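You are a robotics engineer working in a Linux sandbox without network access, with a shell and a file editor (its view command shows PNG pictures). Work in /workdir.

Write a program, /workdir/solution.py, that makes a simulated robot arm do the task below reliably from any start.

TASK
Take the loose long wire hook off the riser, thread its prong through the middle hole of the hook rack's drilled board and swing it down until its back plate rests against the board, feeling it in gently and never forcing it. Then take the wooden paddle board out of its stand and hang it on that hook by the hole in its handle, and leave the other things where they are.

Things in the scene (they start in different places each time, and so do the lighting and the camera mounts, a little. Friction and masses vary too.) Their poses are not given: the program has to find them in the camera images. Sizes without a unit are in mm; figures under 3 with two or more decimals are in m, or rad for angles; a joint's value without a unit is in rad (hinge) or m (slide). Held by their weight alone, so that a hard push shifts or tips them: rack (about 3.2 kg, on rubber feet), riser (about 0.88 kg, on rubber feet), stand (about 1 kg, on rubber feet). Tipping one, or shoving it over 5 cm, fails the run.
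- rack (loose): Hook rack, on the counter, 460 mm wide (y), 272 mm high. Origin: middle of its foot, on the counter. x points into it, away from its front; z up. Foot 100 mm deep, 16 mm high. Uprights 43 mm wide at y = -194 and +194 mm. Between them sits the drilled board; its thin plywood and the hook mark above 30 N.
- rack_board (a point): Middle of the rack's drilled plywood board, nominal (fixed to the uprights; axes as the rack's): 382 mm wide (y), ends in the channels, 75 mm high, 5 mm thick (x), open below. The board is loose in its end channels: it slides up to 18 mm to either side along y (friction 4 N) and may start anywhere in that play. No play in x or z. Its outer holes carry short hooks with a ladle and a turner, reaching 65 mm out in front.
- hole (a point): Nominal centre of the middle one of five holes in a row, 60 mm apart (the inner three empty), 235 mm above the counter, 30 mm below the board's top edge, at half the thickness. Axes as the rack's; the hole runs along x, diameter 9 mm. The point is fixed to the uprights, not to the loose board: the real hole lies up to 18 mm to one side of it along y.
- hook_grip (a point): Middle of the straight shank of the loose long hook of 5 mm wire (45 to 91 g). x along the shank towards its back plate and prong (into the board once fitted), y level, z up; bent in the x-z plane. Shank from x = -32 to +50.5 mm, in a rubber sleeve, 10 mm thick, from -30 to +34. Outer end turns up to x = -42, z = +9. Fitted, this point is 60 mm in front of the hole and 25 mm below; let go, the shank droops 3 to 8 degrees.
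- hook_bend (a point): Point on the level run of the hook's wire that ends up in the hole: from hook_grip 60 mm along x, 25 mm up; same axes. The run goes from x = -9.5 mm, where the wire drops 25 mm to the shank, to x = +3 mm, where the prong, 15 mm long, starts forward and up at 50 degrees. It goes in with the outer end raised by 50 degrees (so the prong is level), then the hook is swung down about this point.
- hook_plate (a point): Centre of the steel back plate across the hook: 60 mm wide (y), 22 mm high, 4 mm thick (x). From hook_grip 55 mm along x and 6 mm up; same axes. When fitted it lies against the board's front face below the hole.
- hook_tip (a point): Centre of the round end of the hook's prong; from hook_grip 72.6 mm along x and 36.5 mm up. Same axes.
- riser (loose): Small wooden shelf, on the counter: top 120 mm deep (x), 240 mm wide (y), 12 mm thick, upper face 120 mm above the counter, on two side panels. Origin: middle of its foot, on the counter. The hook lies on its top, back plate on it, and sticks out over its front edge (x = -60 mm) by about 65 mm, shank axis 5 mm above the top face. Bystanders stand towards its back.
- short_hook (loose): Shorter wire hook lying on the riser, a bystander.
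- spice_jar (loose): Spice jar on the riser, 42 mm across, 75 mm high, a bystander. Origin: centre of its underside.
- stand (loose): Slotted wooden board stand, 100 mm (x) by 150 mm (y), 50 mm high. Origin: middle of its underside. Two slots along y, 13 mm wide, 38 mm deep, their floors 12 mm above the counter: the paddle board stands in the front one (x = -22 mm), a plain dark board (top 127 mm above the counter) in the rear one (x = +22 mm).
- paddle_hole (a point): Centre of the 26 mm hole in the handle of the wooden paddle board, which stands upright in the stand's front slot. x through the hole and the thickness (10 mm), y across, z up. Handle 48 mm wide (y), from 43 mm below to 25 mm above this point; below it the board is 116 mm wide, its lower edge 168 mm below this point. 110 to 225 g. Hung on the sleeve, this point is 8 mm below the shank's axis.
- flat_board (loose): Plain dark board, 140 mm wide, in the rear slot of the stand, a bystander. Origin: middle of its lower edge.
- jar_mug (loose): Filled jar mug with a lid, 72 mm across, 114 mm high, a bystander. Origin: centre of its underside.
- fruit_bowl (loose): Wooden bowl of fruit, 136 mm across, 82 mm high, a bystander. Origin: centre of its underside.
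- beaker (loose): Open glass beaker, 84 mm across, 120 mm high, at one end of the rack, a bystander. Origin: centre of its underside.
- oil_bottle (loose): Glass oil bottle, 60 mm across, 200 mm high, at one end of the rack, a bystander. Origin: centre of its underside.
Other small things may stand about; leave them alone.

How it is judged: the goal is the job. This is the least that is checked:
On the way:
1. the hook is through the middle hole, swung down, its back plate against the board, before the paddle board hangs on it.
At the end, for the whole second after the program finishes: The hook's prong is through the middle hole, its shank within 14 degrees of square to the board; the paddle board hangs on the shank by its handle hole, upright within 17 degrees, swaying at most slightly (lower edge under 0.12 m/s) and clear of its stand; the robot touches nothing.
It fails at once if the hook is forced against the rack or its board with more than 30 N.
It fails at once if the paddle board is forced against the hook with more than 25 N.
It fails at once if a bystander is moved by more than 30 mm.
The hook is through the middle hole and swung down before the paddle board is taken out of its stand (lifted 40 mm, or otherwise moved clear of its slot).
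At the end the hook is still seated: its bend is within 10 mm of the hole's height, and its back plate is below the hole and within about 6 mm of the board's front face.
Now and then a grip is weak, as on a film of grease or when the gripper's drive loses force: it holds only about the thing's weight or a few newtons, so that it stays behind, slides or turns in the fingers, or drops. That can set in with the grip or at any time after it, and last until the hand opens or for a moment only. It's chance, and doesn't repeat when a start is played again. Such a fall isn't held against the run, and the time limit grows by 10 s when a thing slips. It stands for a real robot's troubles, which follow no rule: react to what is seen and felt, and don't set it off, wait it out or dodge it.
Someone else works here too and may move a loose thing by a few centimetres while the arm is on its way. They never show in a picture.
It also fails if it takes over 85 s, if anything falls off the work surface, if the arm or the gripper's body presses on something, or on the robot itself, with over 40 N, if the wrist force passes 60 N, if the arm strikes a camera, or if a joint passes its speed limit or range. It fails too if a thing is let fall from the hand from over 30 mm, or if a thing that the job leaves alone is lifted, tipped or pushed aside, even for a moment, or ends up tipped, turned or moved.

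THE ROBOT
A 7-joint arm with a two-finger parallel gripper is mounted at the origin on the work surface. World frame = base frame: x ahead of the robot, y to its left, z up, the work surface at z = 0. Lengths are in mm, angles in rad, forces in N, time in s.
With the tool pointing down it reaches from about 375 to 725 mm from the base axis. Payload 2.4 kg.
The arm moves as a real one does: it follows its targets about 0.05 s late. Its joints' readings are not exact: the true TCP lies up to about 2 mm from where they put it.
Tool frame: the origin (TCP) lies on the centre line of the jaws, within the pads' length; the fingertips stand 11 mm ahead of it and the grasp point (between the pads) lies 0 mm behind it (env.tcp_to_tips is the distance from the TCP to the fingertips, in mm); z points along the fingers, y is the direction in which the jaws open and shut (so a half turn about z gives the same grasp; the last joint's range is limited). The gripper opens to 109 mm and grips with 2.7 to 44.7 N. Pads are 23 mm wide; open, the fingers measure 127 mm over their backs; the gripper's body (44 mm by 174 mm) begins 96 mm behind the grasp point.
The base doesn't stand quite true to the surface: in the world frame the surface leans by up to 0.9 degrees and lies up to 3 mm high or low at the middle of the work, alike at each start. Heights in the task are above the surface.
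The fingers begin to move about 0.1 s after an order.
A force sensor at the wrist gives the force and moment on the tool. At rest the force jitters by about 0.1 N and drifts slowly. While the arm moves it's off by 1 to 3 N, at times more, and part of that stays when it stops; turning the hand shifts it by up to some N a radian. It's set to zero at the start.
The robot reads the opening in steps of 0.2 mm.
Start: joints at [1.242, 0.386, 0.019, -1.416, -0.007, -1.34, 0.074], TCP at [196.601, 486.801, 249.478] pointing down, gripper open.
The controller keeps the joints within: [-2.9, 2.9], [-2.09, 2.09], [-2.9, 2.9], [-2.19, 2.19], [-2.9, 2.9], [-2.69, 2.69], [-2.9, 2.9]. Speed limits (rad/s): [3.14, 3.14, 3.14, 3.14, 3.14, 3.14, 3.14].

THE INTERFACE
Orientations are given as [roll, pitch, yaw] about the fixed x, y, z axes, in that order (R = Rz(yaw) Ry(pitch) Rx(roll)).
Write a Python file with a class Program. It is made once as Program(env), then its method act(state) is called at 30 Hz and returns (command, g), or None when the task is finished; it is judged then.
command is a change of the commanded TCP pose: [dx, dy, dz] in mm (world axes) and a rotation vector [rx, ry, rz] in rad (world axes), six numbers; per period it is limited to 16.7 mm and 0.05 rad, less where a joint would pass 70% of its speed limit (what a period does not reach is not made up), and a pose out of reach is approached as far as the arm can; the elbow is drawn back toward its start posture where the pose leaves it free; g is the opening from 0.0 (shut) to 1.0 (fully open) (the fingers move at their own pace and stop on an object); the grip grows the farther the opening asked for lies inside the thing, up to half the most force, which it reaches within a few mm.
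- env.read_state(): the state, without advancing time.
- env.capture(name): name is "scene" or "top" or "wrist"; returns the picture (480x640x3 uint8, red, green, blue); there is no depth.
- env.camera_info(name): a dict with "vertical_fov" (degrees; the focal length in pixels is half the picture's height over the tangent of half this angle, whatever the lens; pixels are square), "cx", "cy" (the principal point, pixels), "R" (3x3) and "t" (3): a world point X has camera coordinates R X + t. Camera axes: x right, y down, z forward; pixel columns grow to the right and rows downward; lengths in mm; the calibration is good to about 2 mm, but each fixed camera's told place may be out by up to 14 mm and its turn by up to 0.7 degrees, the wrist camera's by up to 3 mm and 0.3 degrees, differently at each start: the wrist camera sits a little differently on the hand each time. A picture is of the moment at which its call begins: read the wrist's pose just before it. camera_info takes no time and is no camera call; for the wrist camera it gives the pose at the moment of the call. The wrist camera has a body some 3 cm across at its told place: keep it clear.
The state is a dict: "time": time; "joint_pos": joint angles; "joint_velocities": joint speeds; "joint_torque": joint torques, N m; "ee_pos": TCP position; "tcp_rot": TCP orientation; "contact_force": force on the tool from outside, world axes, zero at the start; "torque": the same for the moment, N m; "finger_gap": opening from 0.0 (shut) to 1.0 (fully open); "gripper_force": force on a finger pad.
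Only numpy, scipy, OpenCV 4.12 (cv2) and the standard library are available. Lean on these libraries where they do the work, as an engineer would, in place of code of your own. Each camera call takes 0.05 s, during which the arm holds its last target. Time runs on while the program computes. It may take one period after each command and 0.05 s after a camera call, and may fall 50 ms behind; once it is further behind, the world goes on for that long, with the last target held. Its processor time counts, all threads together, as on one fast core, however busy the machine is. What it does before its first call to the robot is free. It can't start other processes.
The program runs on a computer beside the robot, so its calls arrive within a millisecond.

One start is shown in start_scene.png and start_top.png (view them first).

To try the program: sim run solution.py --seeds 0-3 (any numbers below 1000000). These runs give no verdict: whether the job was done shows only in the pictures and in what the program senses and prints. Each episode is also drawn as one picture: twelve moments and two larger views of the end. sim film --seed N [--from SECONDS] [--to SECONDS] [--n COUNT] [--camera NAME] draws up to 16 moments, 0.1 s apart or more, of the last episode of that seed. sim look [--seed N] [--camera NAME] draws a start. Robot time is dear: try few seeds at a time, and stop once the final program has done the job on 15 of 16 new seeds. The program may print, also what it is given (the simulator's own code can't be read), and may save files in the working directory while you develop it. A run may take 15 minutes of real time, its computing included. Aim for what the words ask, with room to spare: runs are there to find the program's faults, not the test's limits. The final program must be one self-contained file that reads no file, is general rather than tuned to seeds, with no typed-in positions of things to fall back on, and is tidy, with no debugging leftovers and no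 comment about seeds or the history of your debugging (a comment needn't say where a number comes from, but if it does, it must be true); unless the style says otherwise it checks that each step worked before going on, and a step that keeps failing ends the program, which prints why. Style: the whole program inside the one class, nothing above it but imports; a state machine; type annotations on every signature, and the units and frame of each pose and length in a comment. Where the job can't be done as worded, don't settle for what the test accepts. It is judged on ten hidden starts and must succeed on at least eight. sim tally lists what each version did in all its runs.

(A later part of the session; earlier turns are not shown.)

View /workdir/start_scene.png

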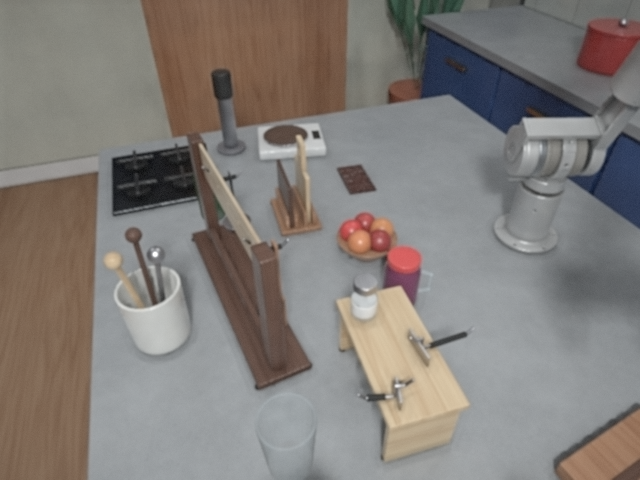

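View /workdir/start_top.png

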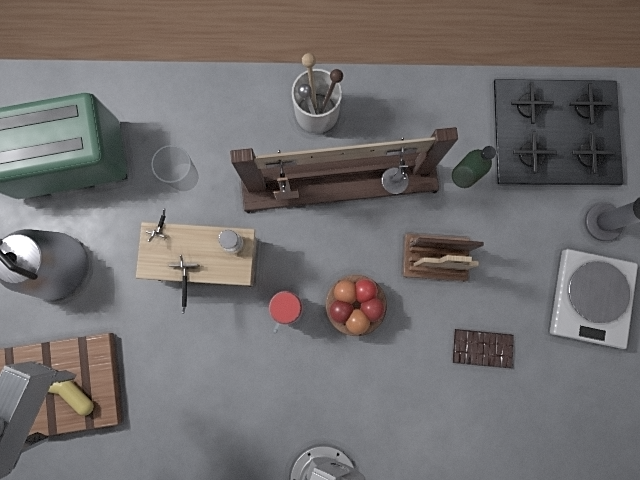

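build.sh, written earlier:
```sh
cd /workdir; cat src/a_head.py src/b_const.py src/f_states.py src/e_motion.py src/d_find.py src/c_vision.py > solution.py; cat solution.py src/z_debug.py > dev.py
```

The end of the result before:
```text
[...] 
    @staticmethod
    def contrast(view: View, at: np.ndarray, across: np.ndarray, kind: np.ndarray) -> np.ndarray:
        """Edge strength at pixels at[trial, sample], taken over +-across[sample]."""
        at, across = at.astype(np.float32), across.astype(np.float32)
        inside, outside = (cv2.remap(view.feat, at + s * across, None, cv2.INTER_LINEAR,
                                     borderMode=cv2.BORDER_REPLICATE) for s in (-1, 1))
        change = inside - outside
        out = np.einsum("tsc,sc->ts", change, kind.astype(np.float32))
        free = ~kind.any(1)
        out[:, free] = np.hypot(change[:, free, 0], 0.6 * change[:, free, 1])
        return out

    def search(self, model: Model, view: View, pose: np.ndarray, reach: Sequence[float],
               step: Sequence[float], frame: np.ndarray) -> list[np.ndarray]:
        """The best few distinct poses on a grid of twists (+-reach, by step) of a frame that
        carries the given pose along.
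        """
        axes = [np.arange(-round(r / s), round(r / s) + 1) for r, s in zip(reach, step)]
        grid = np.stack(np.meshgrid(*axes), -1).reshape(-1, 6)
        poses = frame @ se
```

```bash
cd /workdir && cat build.sh && wc -l src/*.py && sed -n 1,330p solution.py
```

```bash
cd /workdir && sed -n 331,720p solution.py
```

```bash
cd /workdir && sed -n 721,1160p solution.py
```

```text
cd /workdir; cat src/a_head.py src/b_const.py src/f_states.py src/e_motion.py src/d_find.py src/c_vision.py > solution.py; cat solution.py src/z_debug.py > dev.py
   38 src/a_head.py
   72 src/b_const.py
  336 src/c_vision.py
   80 src/d_find.py
  134 src/e_motion.py
  493 src/f_states.py
   63 src/z_debug.py
 1216 total
from collections import Counter, deque
from itertools import product
from typing import Any, Callable, Generator, NamedTuple, Optional, Sequence

import cv2
import numpy as np
from scipy.optimize import least_squares
from scipy.spatial.transform import Rotation


class Program:
    """Fits the long hook into the rack's middle hole and hangs the paddle board on it.

    Lengths are in mm, angles in rad, forces in N, times in s. A pose is a 4x4 matrix, in the
    world frame unless its comment says otherwise. Frames of things (x into the rack, z up):
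    hook at hook_grip, board at the middle hole (half thickness), paddle at paddle_hole.
    A twist is [x, y, z, rx, ry, rz] in the frame of the thing it moves.
    """

    class View(NamedTuple):
        """One picture, ready for measuring."""
        feat: np.ndarray    # per pixel: brightness, yellowness, redness
        hidden: np.ndarray  # 1 on the fingers, 2 on the gripper's body
        proj: np.ndarray    # 3x4, world mm -> pixels
        eye: np.ndarray     # camera centre, world mm
        tool: np.ndarray    # pose of the TCP when the picture was taken
        gap: float          # between the fingers then, mm

    # A model gives its outline as seen from an eye (mm, the thing's frame), a row per sample:
    # point (3), tangent (3), outward direction (3), kind of contrast (3), weight.
    Model = Callable[[np.ndarray], np.ndarray]
    # A step yields one command per period and returns its result.
    Step = Generator[np.ndarray, None, Any]
    State = Callable[[], Step]

    DEG = np.pi / 180
    # Kinds of contrast: inside minus outside, weighted per feature; ANY takes any change.
    ANY, DARK, LIGHT_WOOD, STEEL = (0, 0, 0), (-1, 0, 0), (0.6, 1, -0.8), (0, -1, 0)

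    # Hook frame, mm: the wire's ends, its corner at the prong, the back plate's lower edge.
    TIP, OUTER_END, CORNER, HEEL = (72.6, 0, 36.5), (-42, 0, 9), (63, 0, 25), (57, 0, -5)
    HOOK_REST = (-79, 0, 5)  # where hook_grip is put back, from the middle of the riser's top, mm
    PADDLE_GRIP = (2, 0, -16)  # TCP in the paddle's frame, mm
    GRIP_TILT = 30 * DEG  # of the hand, from straight down towards the rack
    AIM_HIGH = 1.3  # mm above the hole as seen; without it the wire rubs the hole's lower rim
    LOOSE = 9.6  # gap at which the 10 mm sleeve is held but can turn, mm
    FIRM = 15  # pad force below which a grip counts as weak
    # Tool frame, mm: full opening, and edges of the fingers that the wrist camera sees.
    OPENING, PAD_END, PAD_REAR, FINGER_FRONT = 109.0, 8.0, -11.3, 10.5
    # The arm, mm: shoulder (world), wrist centre (tool frame), usable distance between the two.
    SHOULDER, WRIST, SPAN = (0, 0, 226), (0, 0, -328), (398, 790)
    WORK_AREA = (250, 800, -500, 500)  # world x0, x1, y0, y1, mm
    YAWS = np.radians(np.arange(-24, 25, 2))  # headings at which things are looked for
    TRAVEL_HEIGHT = 280  # world z of the empty hand on long moves, mm
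    PERIOD = 1 / 30
    MAX_TRIES = 6  # entries into one state

    # ------------------------------------------------------------------ state machine

    def __init__(self, env: Any) -> None:
        cv2.setNumThreads(1)
        self.env = env
        self.state = env.read_state()
        self.home = self.tool_pose(self.state)  # TCP pose that leaves the top camera a clear view
        self.goal = self.home  # where the TCP is meant to be
        self.recent_goals = deque([self.goal] * 2, maxlen=2)
        self.opening = 1.0
        self.forces = deque([np.zeros(3)] * 2, maxlen=6)  # latest wrist forces, world axes
        # The force sensor's reading without contact is offset + tool rotation @ turning.
        self.bias_offset, self.bias_turning = np.zeros(3), np.zeros(3)
        self.eye_error = np.zeros(3)  # true minus told place of the wrist camera, tool frame, mm
        self.riser = self.hook = self.board = self.paddle = np.eye(4)  # latest known poses
        self.slot = np.eye(4)  # pose of the paddle board when it stands in its slot
        self.spotted = np.zeros((3, 4, 4))  # riser, board and slot as the top camera placed them
        self.front_view: Optional[Program.View] = None  # of the board, before threading
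        self.hook_overhung = True  # the sleeve stuck out far enough for a deep grip
        self.hook_fitted = False
        self.low_ways: list[float] = []  # standoffs from the hook (mm) that can be reached low
        self.held = np.eye(4)  # pose of the thing in the fingers, tool frame
        self.width = 0.0  # of the thing in the fingers, mm
        self.faltered = False  # the grip has been weak since the held thing was last measured
        self.in_sight = True  # the held thing was found when last measured
        self.slips = 0  # seen since the fingers closed
        self.visits: Counter = Counter()
        self.machine = self.run()

    def act(self, state: dict) -> Optional[tuple[np.ndarray, float]]:
        self.state = state
        self.forces.append(np.asarray(state["contact_force"]))
        self.faltered = self.faltered or self.grip_is_weak()
        command = next(self.machine, None)
        return None if command is None else (command, self.opening)

    def run(self) -> Step:
        """Each state is a method that acts, checks the result and returns the next state."""
        state = self.calibrate
        while state is not None:
            self.visits[state] += 1
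            if self.visits[state] > self.MAX_TRIES:
                self.report(f"giving up: {state.__name__} keeps failing")
                return
            state = yield from state()

    def report(self, text: str) -> None:
        print(f"{self.state['time']:5.1f} s: {text}")

    def failed(self, why: str, state: Optional[State]) -> Optional[State]:
        """Say what went wrong and hand on the state that deals with it; None ends the program."""
        self.report(f"{why}; {'next: ' + state.__name__ if state else 'giving up'}")
        return state

    # ------------------------------------------------------------------ states: finding things

    def calibrate(self) -> Step:
        """Find the wrist camera's true place on the hand from its picture of the open fingers."""
        view = self.from_hand(self.look())
        view = view._replace(hidden=np.zeros_like(view.hidden))
        fingers, support = self.find(self.finger_model, view, np.eye(4), (5, 5, 4, 0, 0, 0),
                                     (1, 1, 2, 1, 1, 1), (4, 4, 4, 1e-4, 1e-4, 1e-4))
        yield from self.pause(self.PERIOD)
        if support < 0.6:
            return self.failed("fingers not seen; using the camera's told place", self.survey)
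        self.eye_error = -fingers[:3, 3]
        return self.survey

    def survey(self) -> Step:
        """Find the things roughly with the top camera."""
        if self.visits[self.survey] > 3:
            return self.failed("what is needed next is nowhere to be picked up", None)
        if self.distance(self.goal, self.home) > 1:
            self.opening = 1.0
            yield from self.travel(self.home)
        top = self.look("top")
        paddle = self.spot_paddle(top)
        if paddle is None:
            return self.failed("stand not seen", self.survey)
        self.slot = self.paddle = paddle
        if self.hook_fitted:
            return self.view_paddle
        riser, board = self.spot_riser(top), self.spot_board(top)
        hook = None if riser is None else self.spot_hook(top, riser)
        if hook is None or board is None:
            return self.failed("rack not seen" if board is None else "no hook on the riser", self.survey)
        self.riser, self.hook, self.board = riser, hook, board
        self.spotted = np.array([riser, board, paddle])
        return self.view_hook

    # ------------------------------------------------------------------ states: the hook

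    def view_hook(self) -> Step:
        """Look at the hook and the riser from close above."""
        self.opening = 1.0
        yield from self.travel(self.hand_at(self.hook, (12, 0, 80), self.GRIP_TILT))
        yield from self.settle(1.5)
        view = self.look()
        hook = self.locate(self.hook_model, view, self.hook, 0.25, 0.006)
        if hook is None:
            return self.failed("hook not found on the riser", self.survey)
        riser = self.pose((0, 0, hook[2, 3] - 5 - self.riser[2, 3])) @ self.riser
        riser = self.locate(self.riser_model, view, riser, 0.12, 0.006)
        if riser is None:
            return self.failed("riser not found", self.survey)
        self.hook, self.riser = hook, riser
        return self.pick_hook

    def pick_hook(self) -> Step:
        """Grip the sleeve deeply where it overhangs the riser and lift the hook a little.

        With little overhang only its very end can be had, which does to pull it further out.
        """
        edge = -60 - self.twist(self.riser, self.hook)[0]  # the riser's front edge, hook frame, mm
        if edge < -13:
            return self.failed("the sleeve does not overhang the riser", None)
        self.hook_overhung = edge > 8
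        grip, tilt = (edge - 16, 0, -8), 0
        if self.hook_overhung:
            grip, tilt = (min(edge - 23, 0), 0, -12), self.GRIP_TILT
        hook = yield from self.descend(self.hook_model, self.hook, grip, tilt, 34, 0.006)
        if hook is None:
            return self.failed("hook is not where it was", self.view_hook)
        self.hook = hook
        if not (yield from self.grip(hook, 10)):
            yield from self.let_go(45, 60)
            return self.failed("missed the sleeve", self.view_hook)
        yield from self.move(self.pose((0, 0, 20)) @ self.goal, speed=100, watch=True)
        yield from self.pause(0.1)
        if not self.hook_overhung:
            return self.failed("hook lies too far onto the riser", self.return_hook)
        if not self.hook_is_usable() or self.slips:
            return self.failed("hook slipped on lifting", self.return_hook)
        return self.carry_hook

    def carry_hook(self) -> Step:
        """Take the hook to the rack, clear of the things on the riser, and find the holes."""
        front = self.hand_at(self.board, (-135, 20, 0), 38 * self.DEG)
        stops, aside = [front], self.goal[1, 3] - front[1, 3]
        if abs(aside) > 100:
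            up, across = self.goal.copy(), self.goal.copy()
            up[2, 3] = front[2, 3]
            across[:3, 3] = max(up[0, 3], front[0, 3] - 70), front[1, 3] + 0.2 * aside, front[2, 3]
            stops = [up, across, front]
        arrived = yield from self.move(*stops, watch=True)
        yield from self.settle(1.0 if arrived else 5)
        if not self.hook_is_usable():
            return self.failed("hook is slipping", self.return_hook)
        if not arrived:
            return self.carry_hook
        self.front_view = self.look()
        board = self.locate(self.rack_model, self.front_view, self.board, 0.12, 0.01)
        if board is None:
            rough = self.spot_board(self.look("top"))
            self.board = self.board if rough is None else rough
            return self.failed("holes not found", self.carry_hook)
        self.board = board
        return self.thread_hook

    def thread_hook(self) -> Step:
        """Raise the outer end, check the board's distance from there and feel the prong in."""
        def start(offset: Sequence[float]) -> np.ndarray:
            return board @ self.pose(offset) @ self.hook_in_hole(raised, 20) @ np.linalg.inv(self.held)

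        level_zero = self.tare()
        board, raised = self.level(self.board), 50 * self.DEG
        while raised > 35 * self.DEG and self.span(start((20, 0, 0))) > self.SPAN[1]:
            raised -= self.DEG
        arrived = yield from self.move(start((-14, 0, 0)), limit=10, watch=True)
        yield from self.settle(1.0 if arrived else 5)
        if not arrived or self.slipped(self.hook_model):
            return self.failed("hook disturbed before the hole", self.back_off_hook)
        view = self.look()
        board = self.fit(self.board_model, [self.front_view, view], board, (3, 3, 3, 0.005, 0.01, 0.03))
        if self.support(self.board_model, view, board) < 0.5:
            return self.failed("rack is not where it was", self.back_off_hook)
        self.board = board = self.level(board)
        step = 3.5 if self.visits[self.thread_hook] % 2 else 6
        for dz in (0, step, -step):
            yield from self.move(start((0, 0, self.AIM_HIGH + dz)))
            yield from self.settle(0.5)
            self.tare(level_zero)
            done = yield from self.feel(board, lambda u: self.hook_in_hole(raised, 20 * (1 - u)),
                                        2.2, (0, 1, 1), 5, watch=0.4)
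            if done > 0.75:
                return self.swing_hook
            yield from self.move(board @ self.pose((-8, 0, 0)) @ np.linalg.inv(board) @ self.goal)
            if self.faltered:
                break
        return self.failed("prong did not go in", self.back_off_hook)

    def swing_hook(self) -> Step:
        """Swing the hook down about its bend until the back plate touches the board."""
        if self.faltered:
            self.slipped(self.hook_model)
            if not (self.in_sight and self.corner_is_in_hole()):
                return self.failed("hook slipped at the hole", self.withdraw_hook)
        raised, touched = self.hook_on_board()[4], False
        done = yield from self.feel(self.board, lambda u: self.hook_in_hole(raised * (1 - u)),
                                    max(4 * raised, 0.5), (1, 1, 1), 8, patience=30)
        if done > 0.8:
            done = yield from self.feel(self.board, lambda u: self.pose((6 * u, 0, 0)), 1.2,
                                        (0, 1, 0), 3, patience=3)
            touched = done < 1
        self.slipped(self.hook_model)
        seated = self.corner_is_in_hole() and self.hook_on_board()[4] < 0.4 if self.in_sight else touched
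        if self.holding() and not seated:
            return self.failed("hook did not seat", self.withdraw_hook)
        yield from self.let_go(45, 30)
        return self.check_hook

    def check_hook(self) -> Step:
        """See, from the front and from the side, how the hook hangs."""
        self.opening, views = 1.0, []
        for aside in (0, np.sign(self.paddle[1, 3] - self.board[1, 3]) * 90):
            yield from self.move(self.hand_at(self.board, (-125, aside, 35), self.GRIP_TILT), speed=250)
            yield from self.settle(1.5)
            views.append(self.look())
        hook = self.fitted_hook(views)
        if hook is None:
            again = self.visits[self.check_hook] % 2
            return self.failed("hook not seen in the middle hole", self.check_hook if again else self.survey)
        self.hook, self.hook_fitted = hook, True
        self.report("hook fitted")
        return self.view_paddle

    def withdraw_hook(self) -> Step:
        """Go back along the swing and draw the prong out, should it be in the hole."""
        now, raised = self.hook_on_board()[4], 40 * self.DEG
        if now < raised:
            yield from self.feel(self.board, lambda u: self.hook_in_hole(now + (raised - now) * u),
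                                 2, (1, 1, 1), 8)
        yield from self.feel(self.board, lambda u: self.hook_in_hole(raised, 22 * u), 1.2, (0, 1, 1), 8)
        return self.back_off_hook

    def back_off_hook(self) -> Step:
        """Move away from the board and decide whether the grip will do for another try."""
        yield from self.move(self.pose(-45 * self.board[:3, 0]) @ self.goal, speed=200, limit=10)
        if not self.hook_is_usable():
            return self.failed("hook is slipping", self.return_hook)
        return self.carry_hook

    def return_hook(self) -> Step:
        """Lay the hook back on the riser's edge for a fresh grip.

        It may hang plate down, so it is held loosely and the hand comes in on an arc about the
        prong's tip, which turns the hook level again as it lands.
        """
        def arc(height: float) -> np.ndarray:
            ahead = 81 - np.sqrt(81 ** 2 - min(height, 72) ** 2) + 0.6 * max(height - 72, 0)
            return self.pose((ahead, 0, height))

        if not self.holding():
            yield from self.let_go(self.OPENING, 40)
            return self.failed("hook dropped", self.view_hook)
        rest = self.level(self.riser @ self.pose(self.HOOK_REST))
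        hand = np.linalg.inv(self.held)  # in the frame of the hook at rest
        if self.hook_overhung:
            hand = np.linalg.inv(rest) @ self.hand_at(rest, (-3, 0, -11), self.GRIP_TILT)
        _, away, height = self.twist(rest, self.goal)[:3] - hand[:3, 3]
        stops, height = [], 105 if height > 30 else height
        if abs(away) > 120:
            stops = [self.hand_at(rest, (15, 0.6 * away, height - 5), self.GRIP_TILT)]
        yield from self.move(*stops, rest @ arc(height) @ hand)
        if height > 30 and not self.grip_is_weak():
            yield from self.set_gap(self.LOOSE)
        self.tare()
        self.held = np.linalg.inv(hand)
        yield from self.feel(rest, lambda u: arc(height * (1 - u) ** 2), 0.6 + height / 50, (0, 0, 0), 12)
        yield from self.let_go(40, 60)
        self.hook = rest
        return self.view_hook
```

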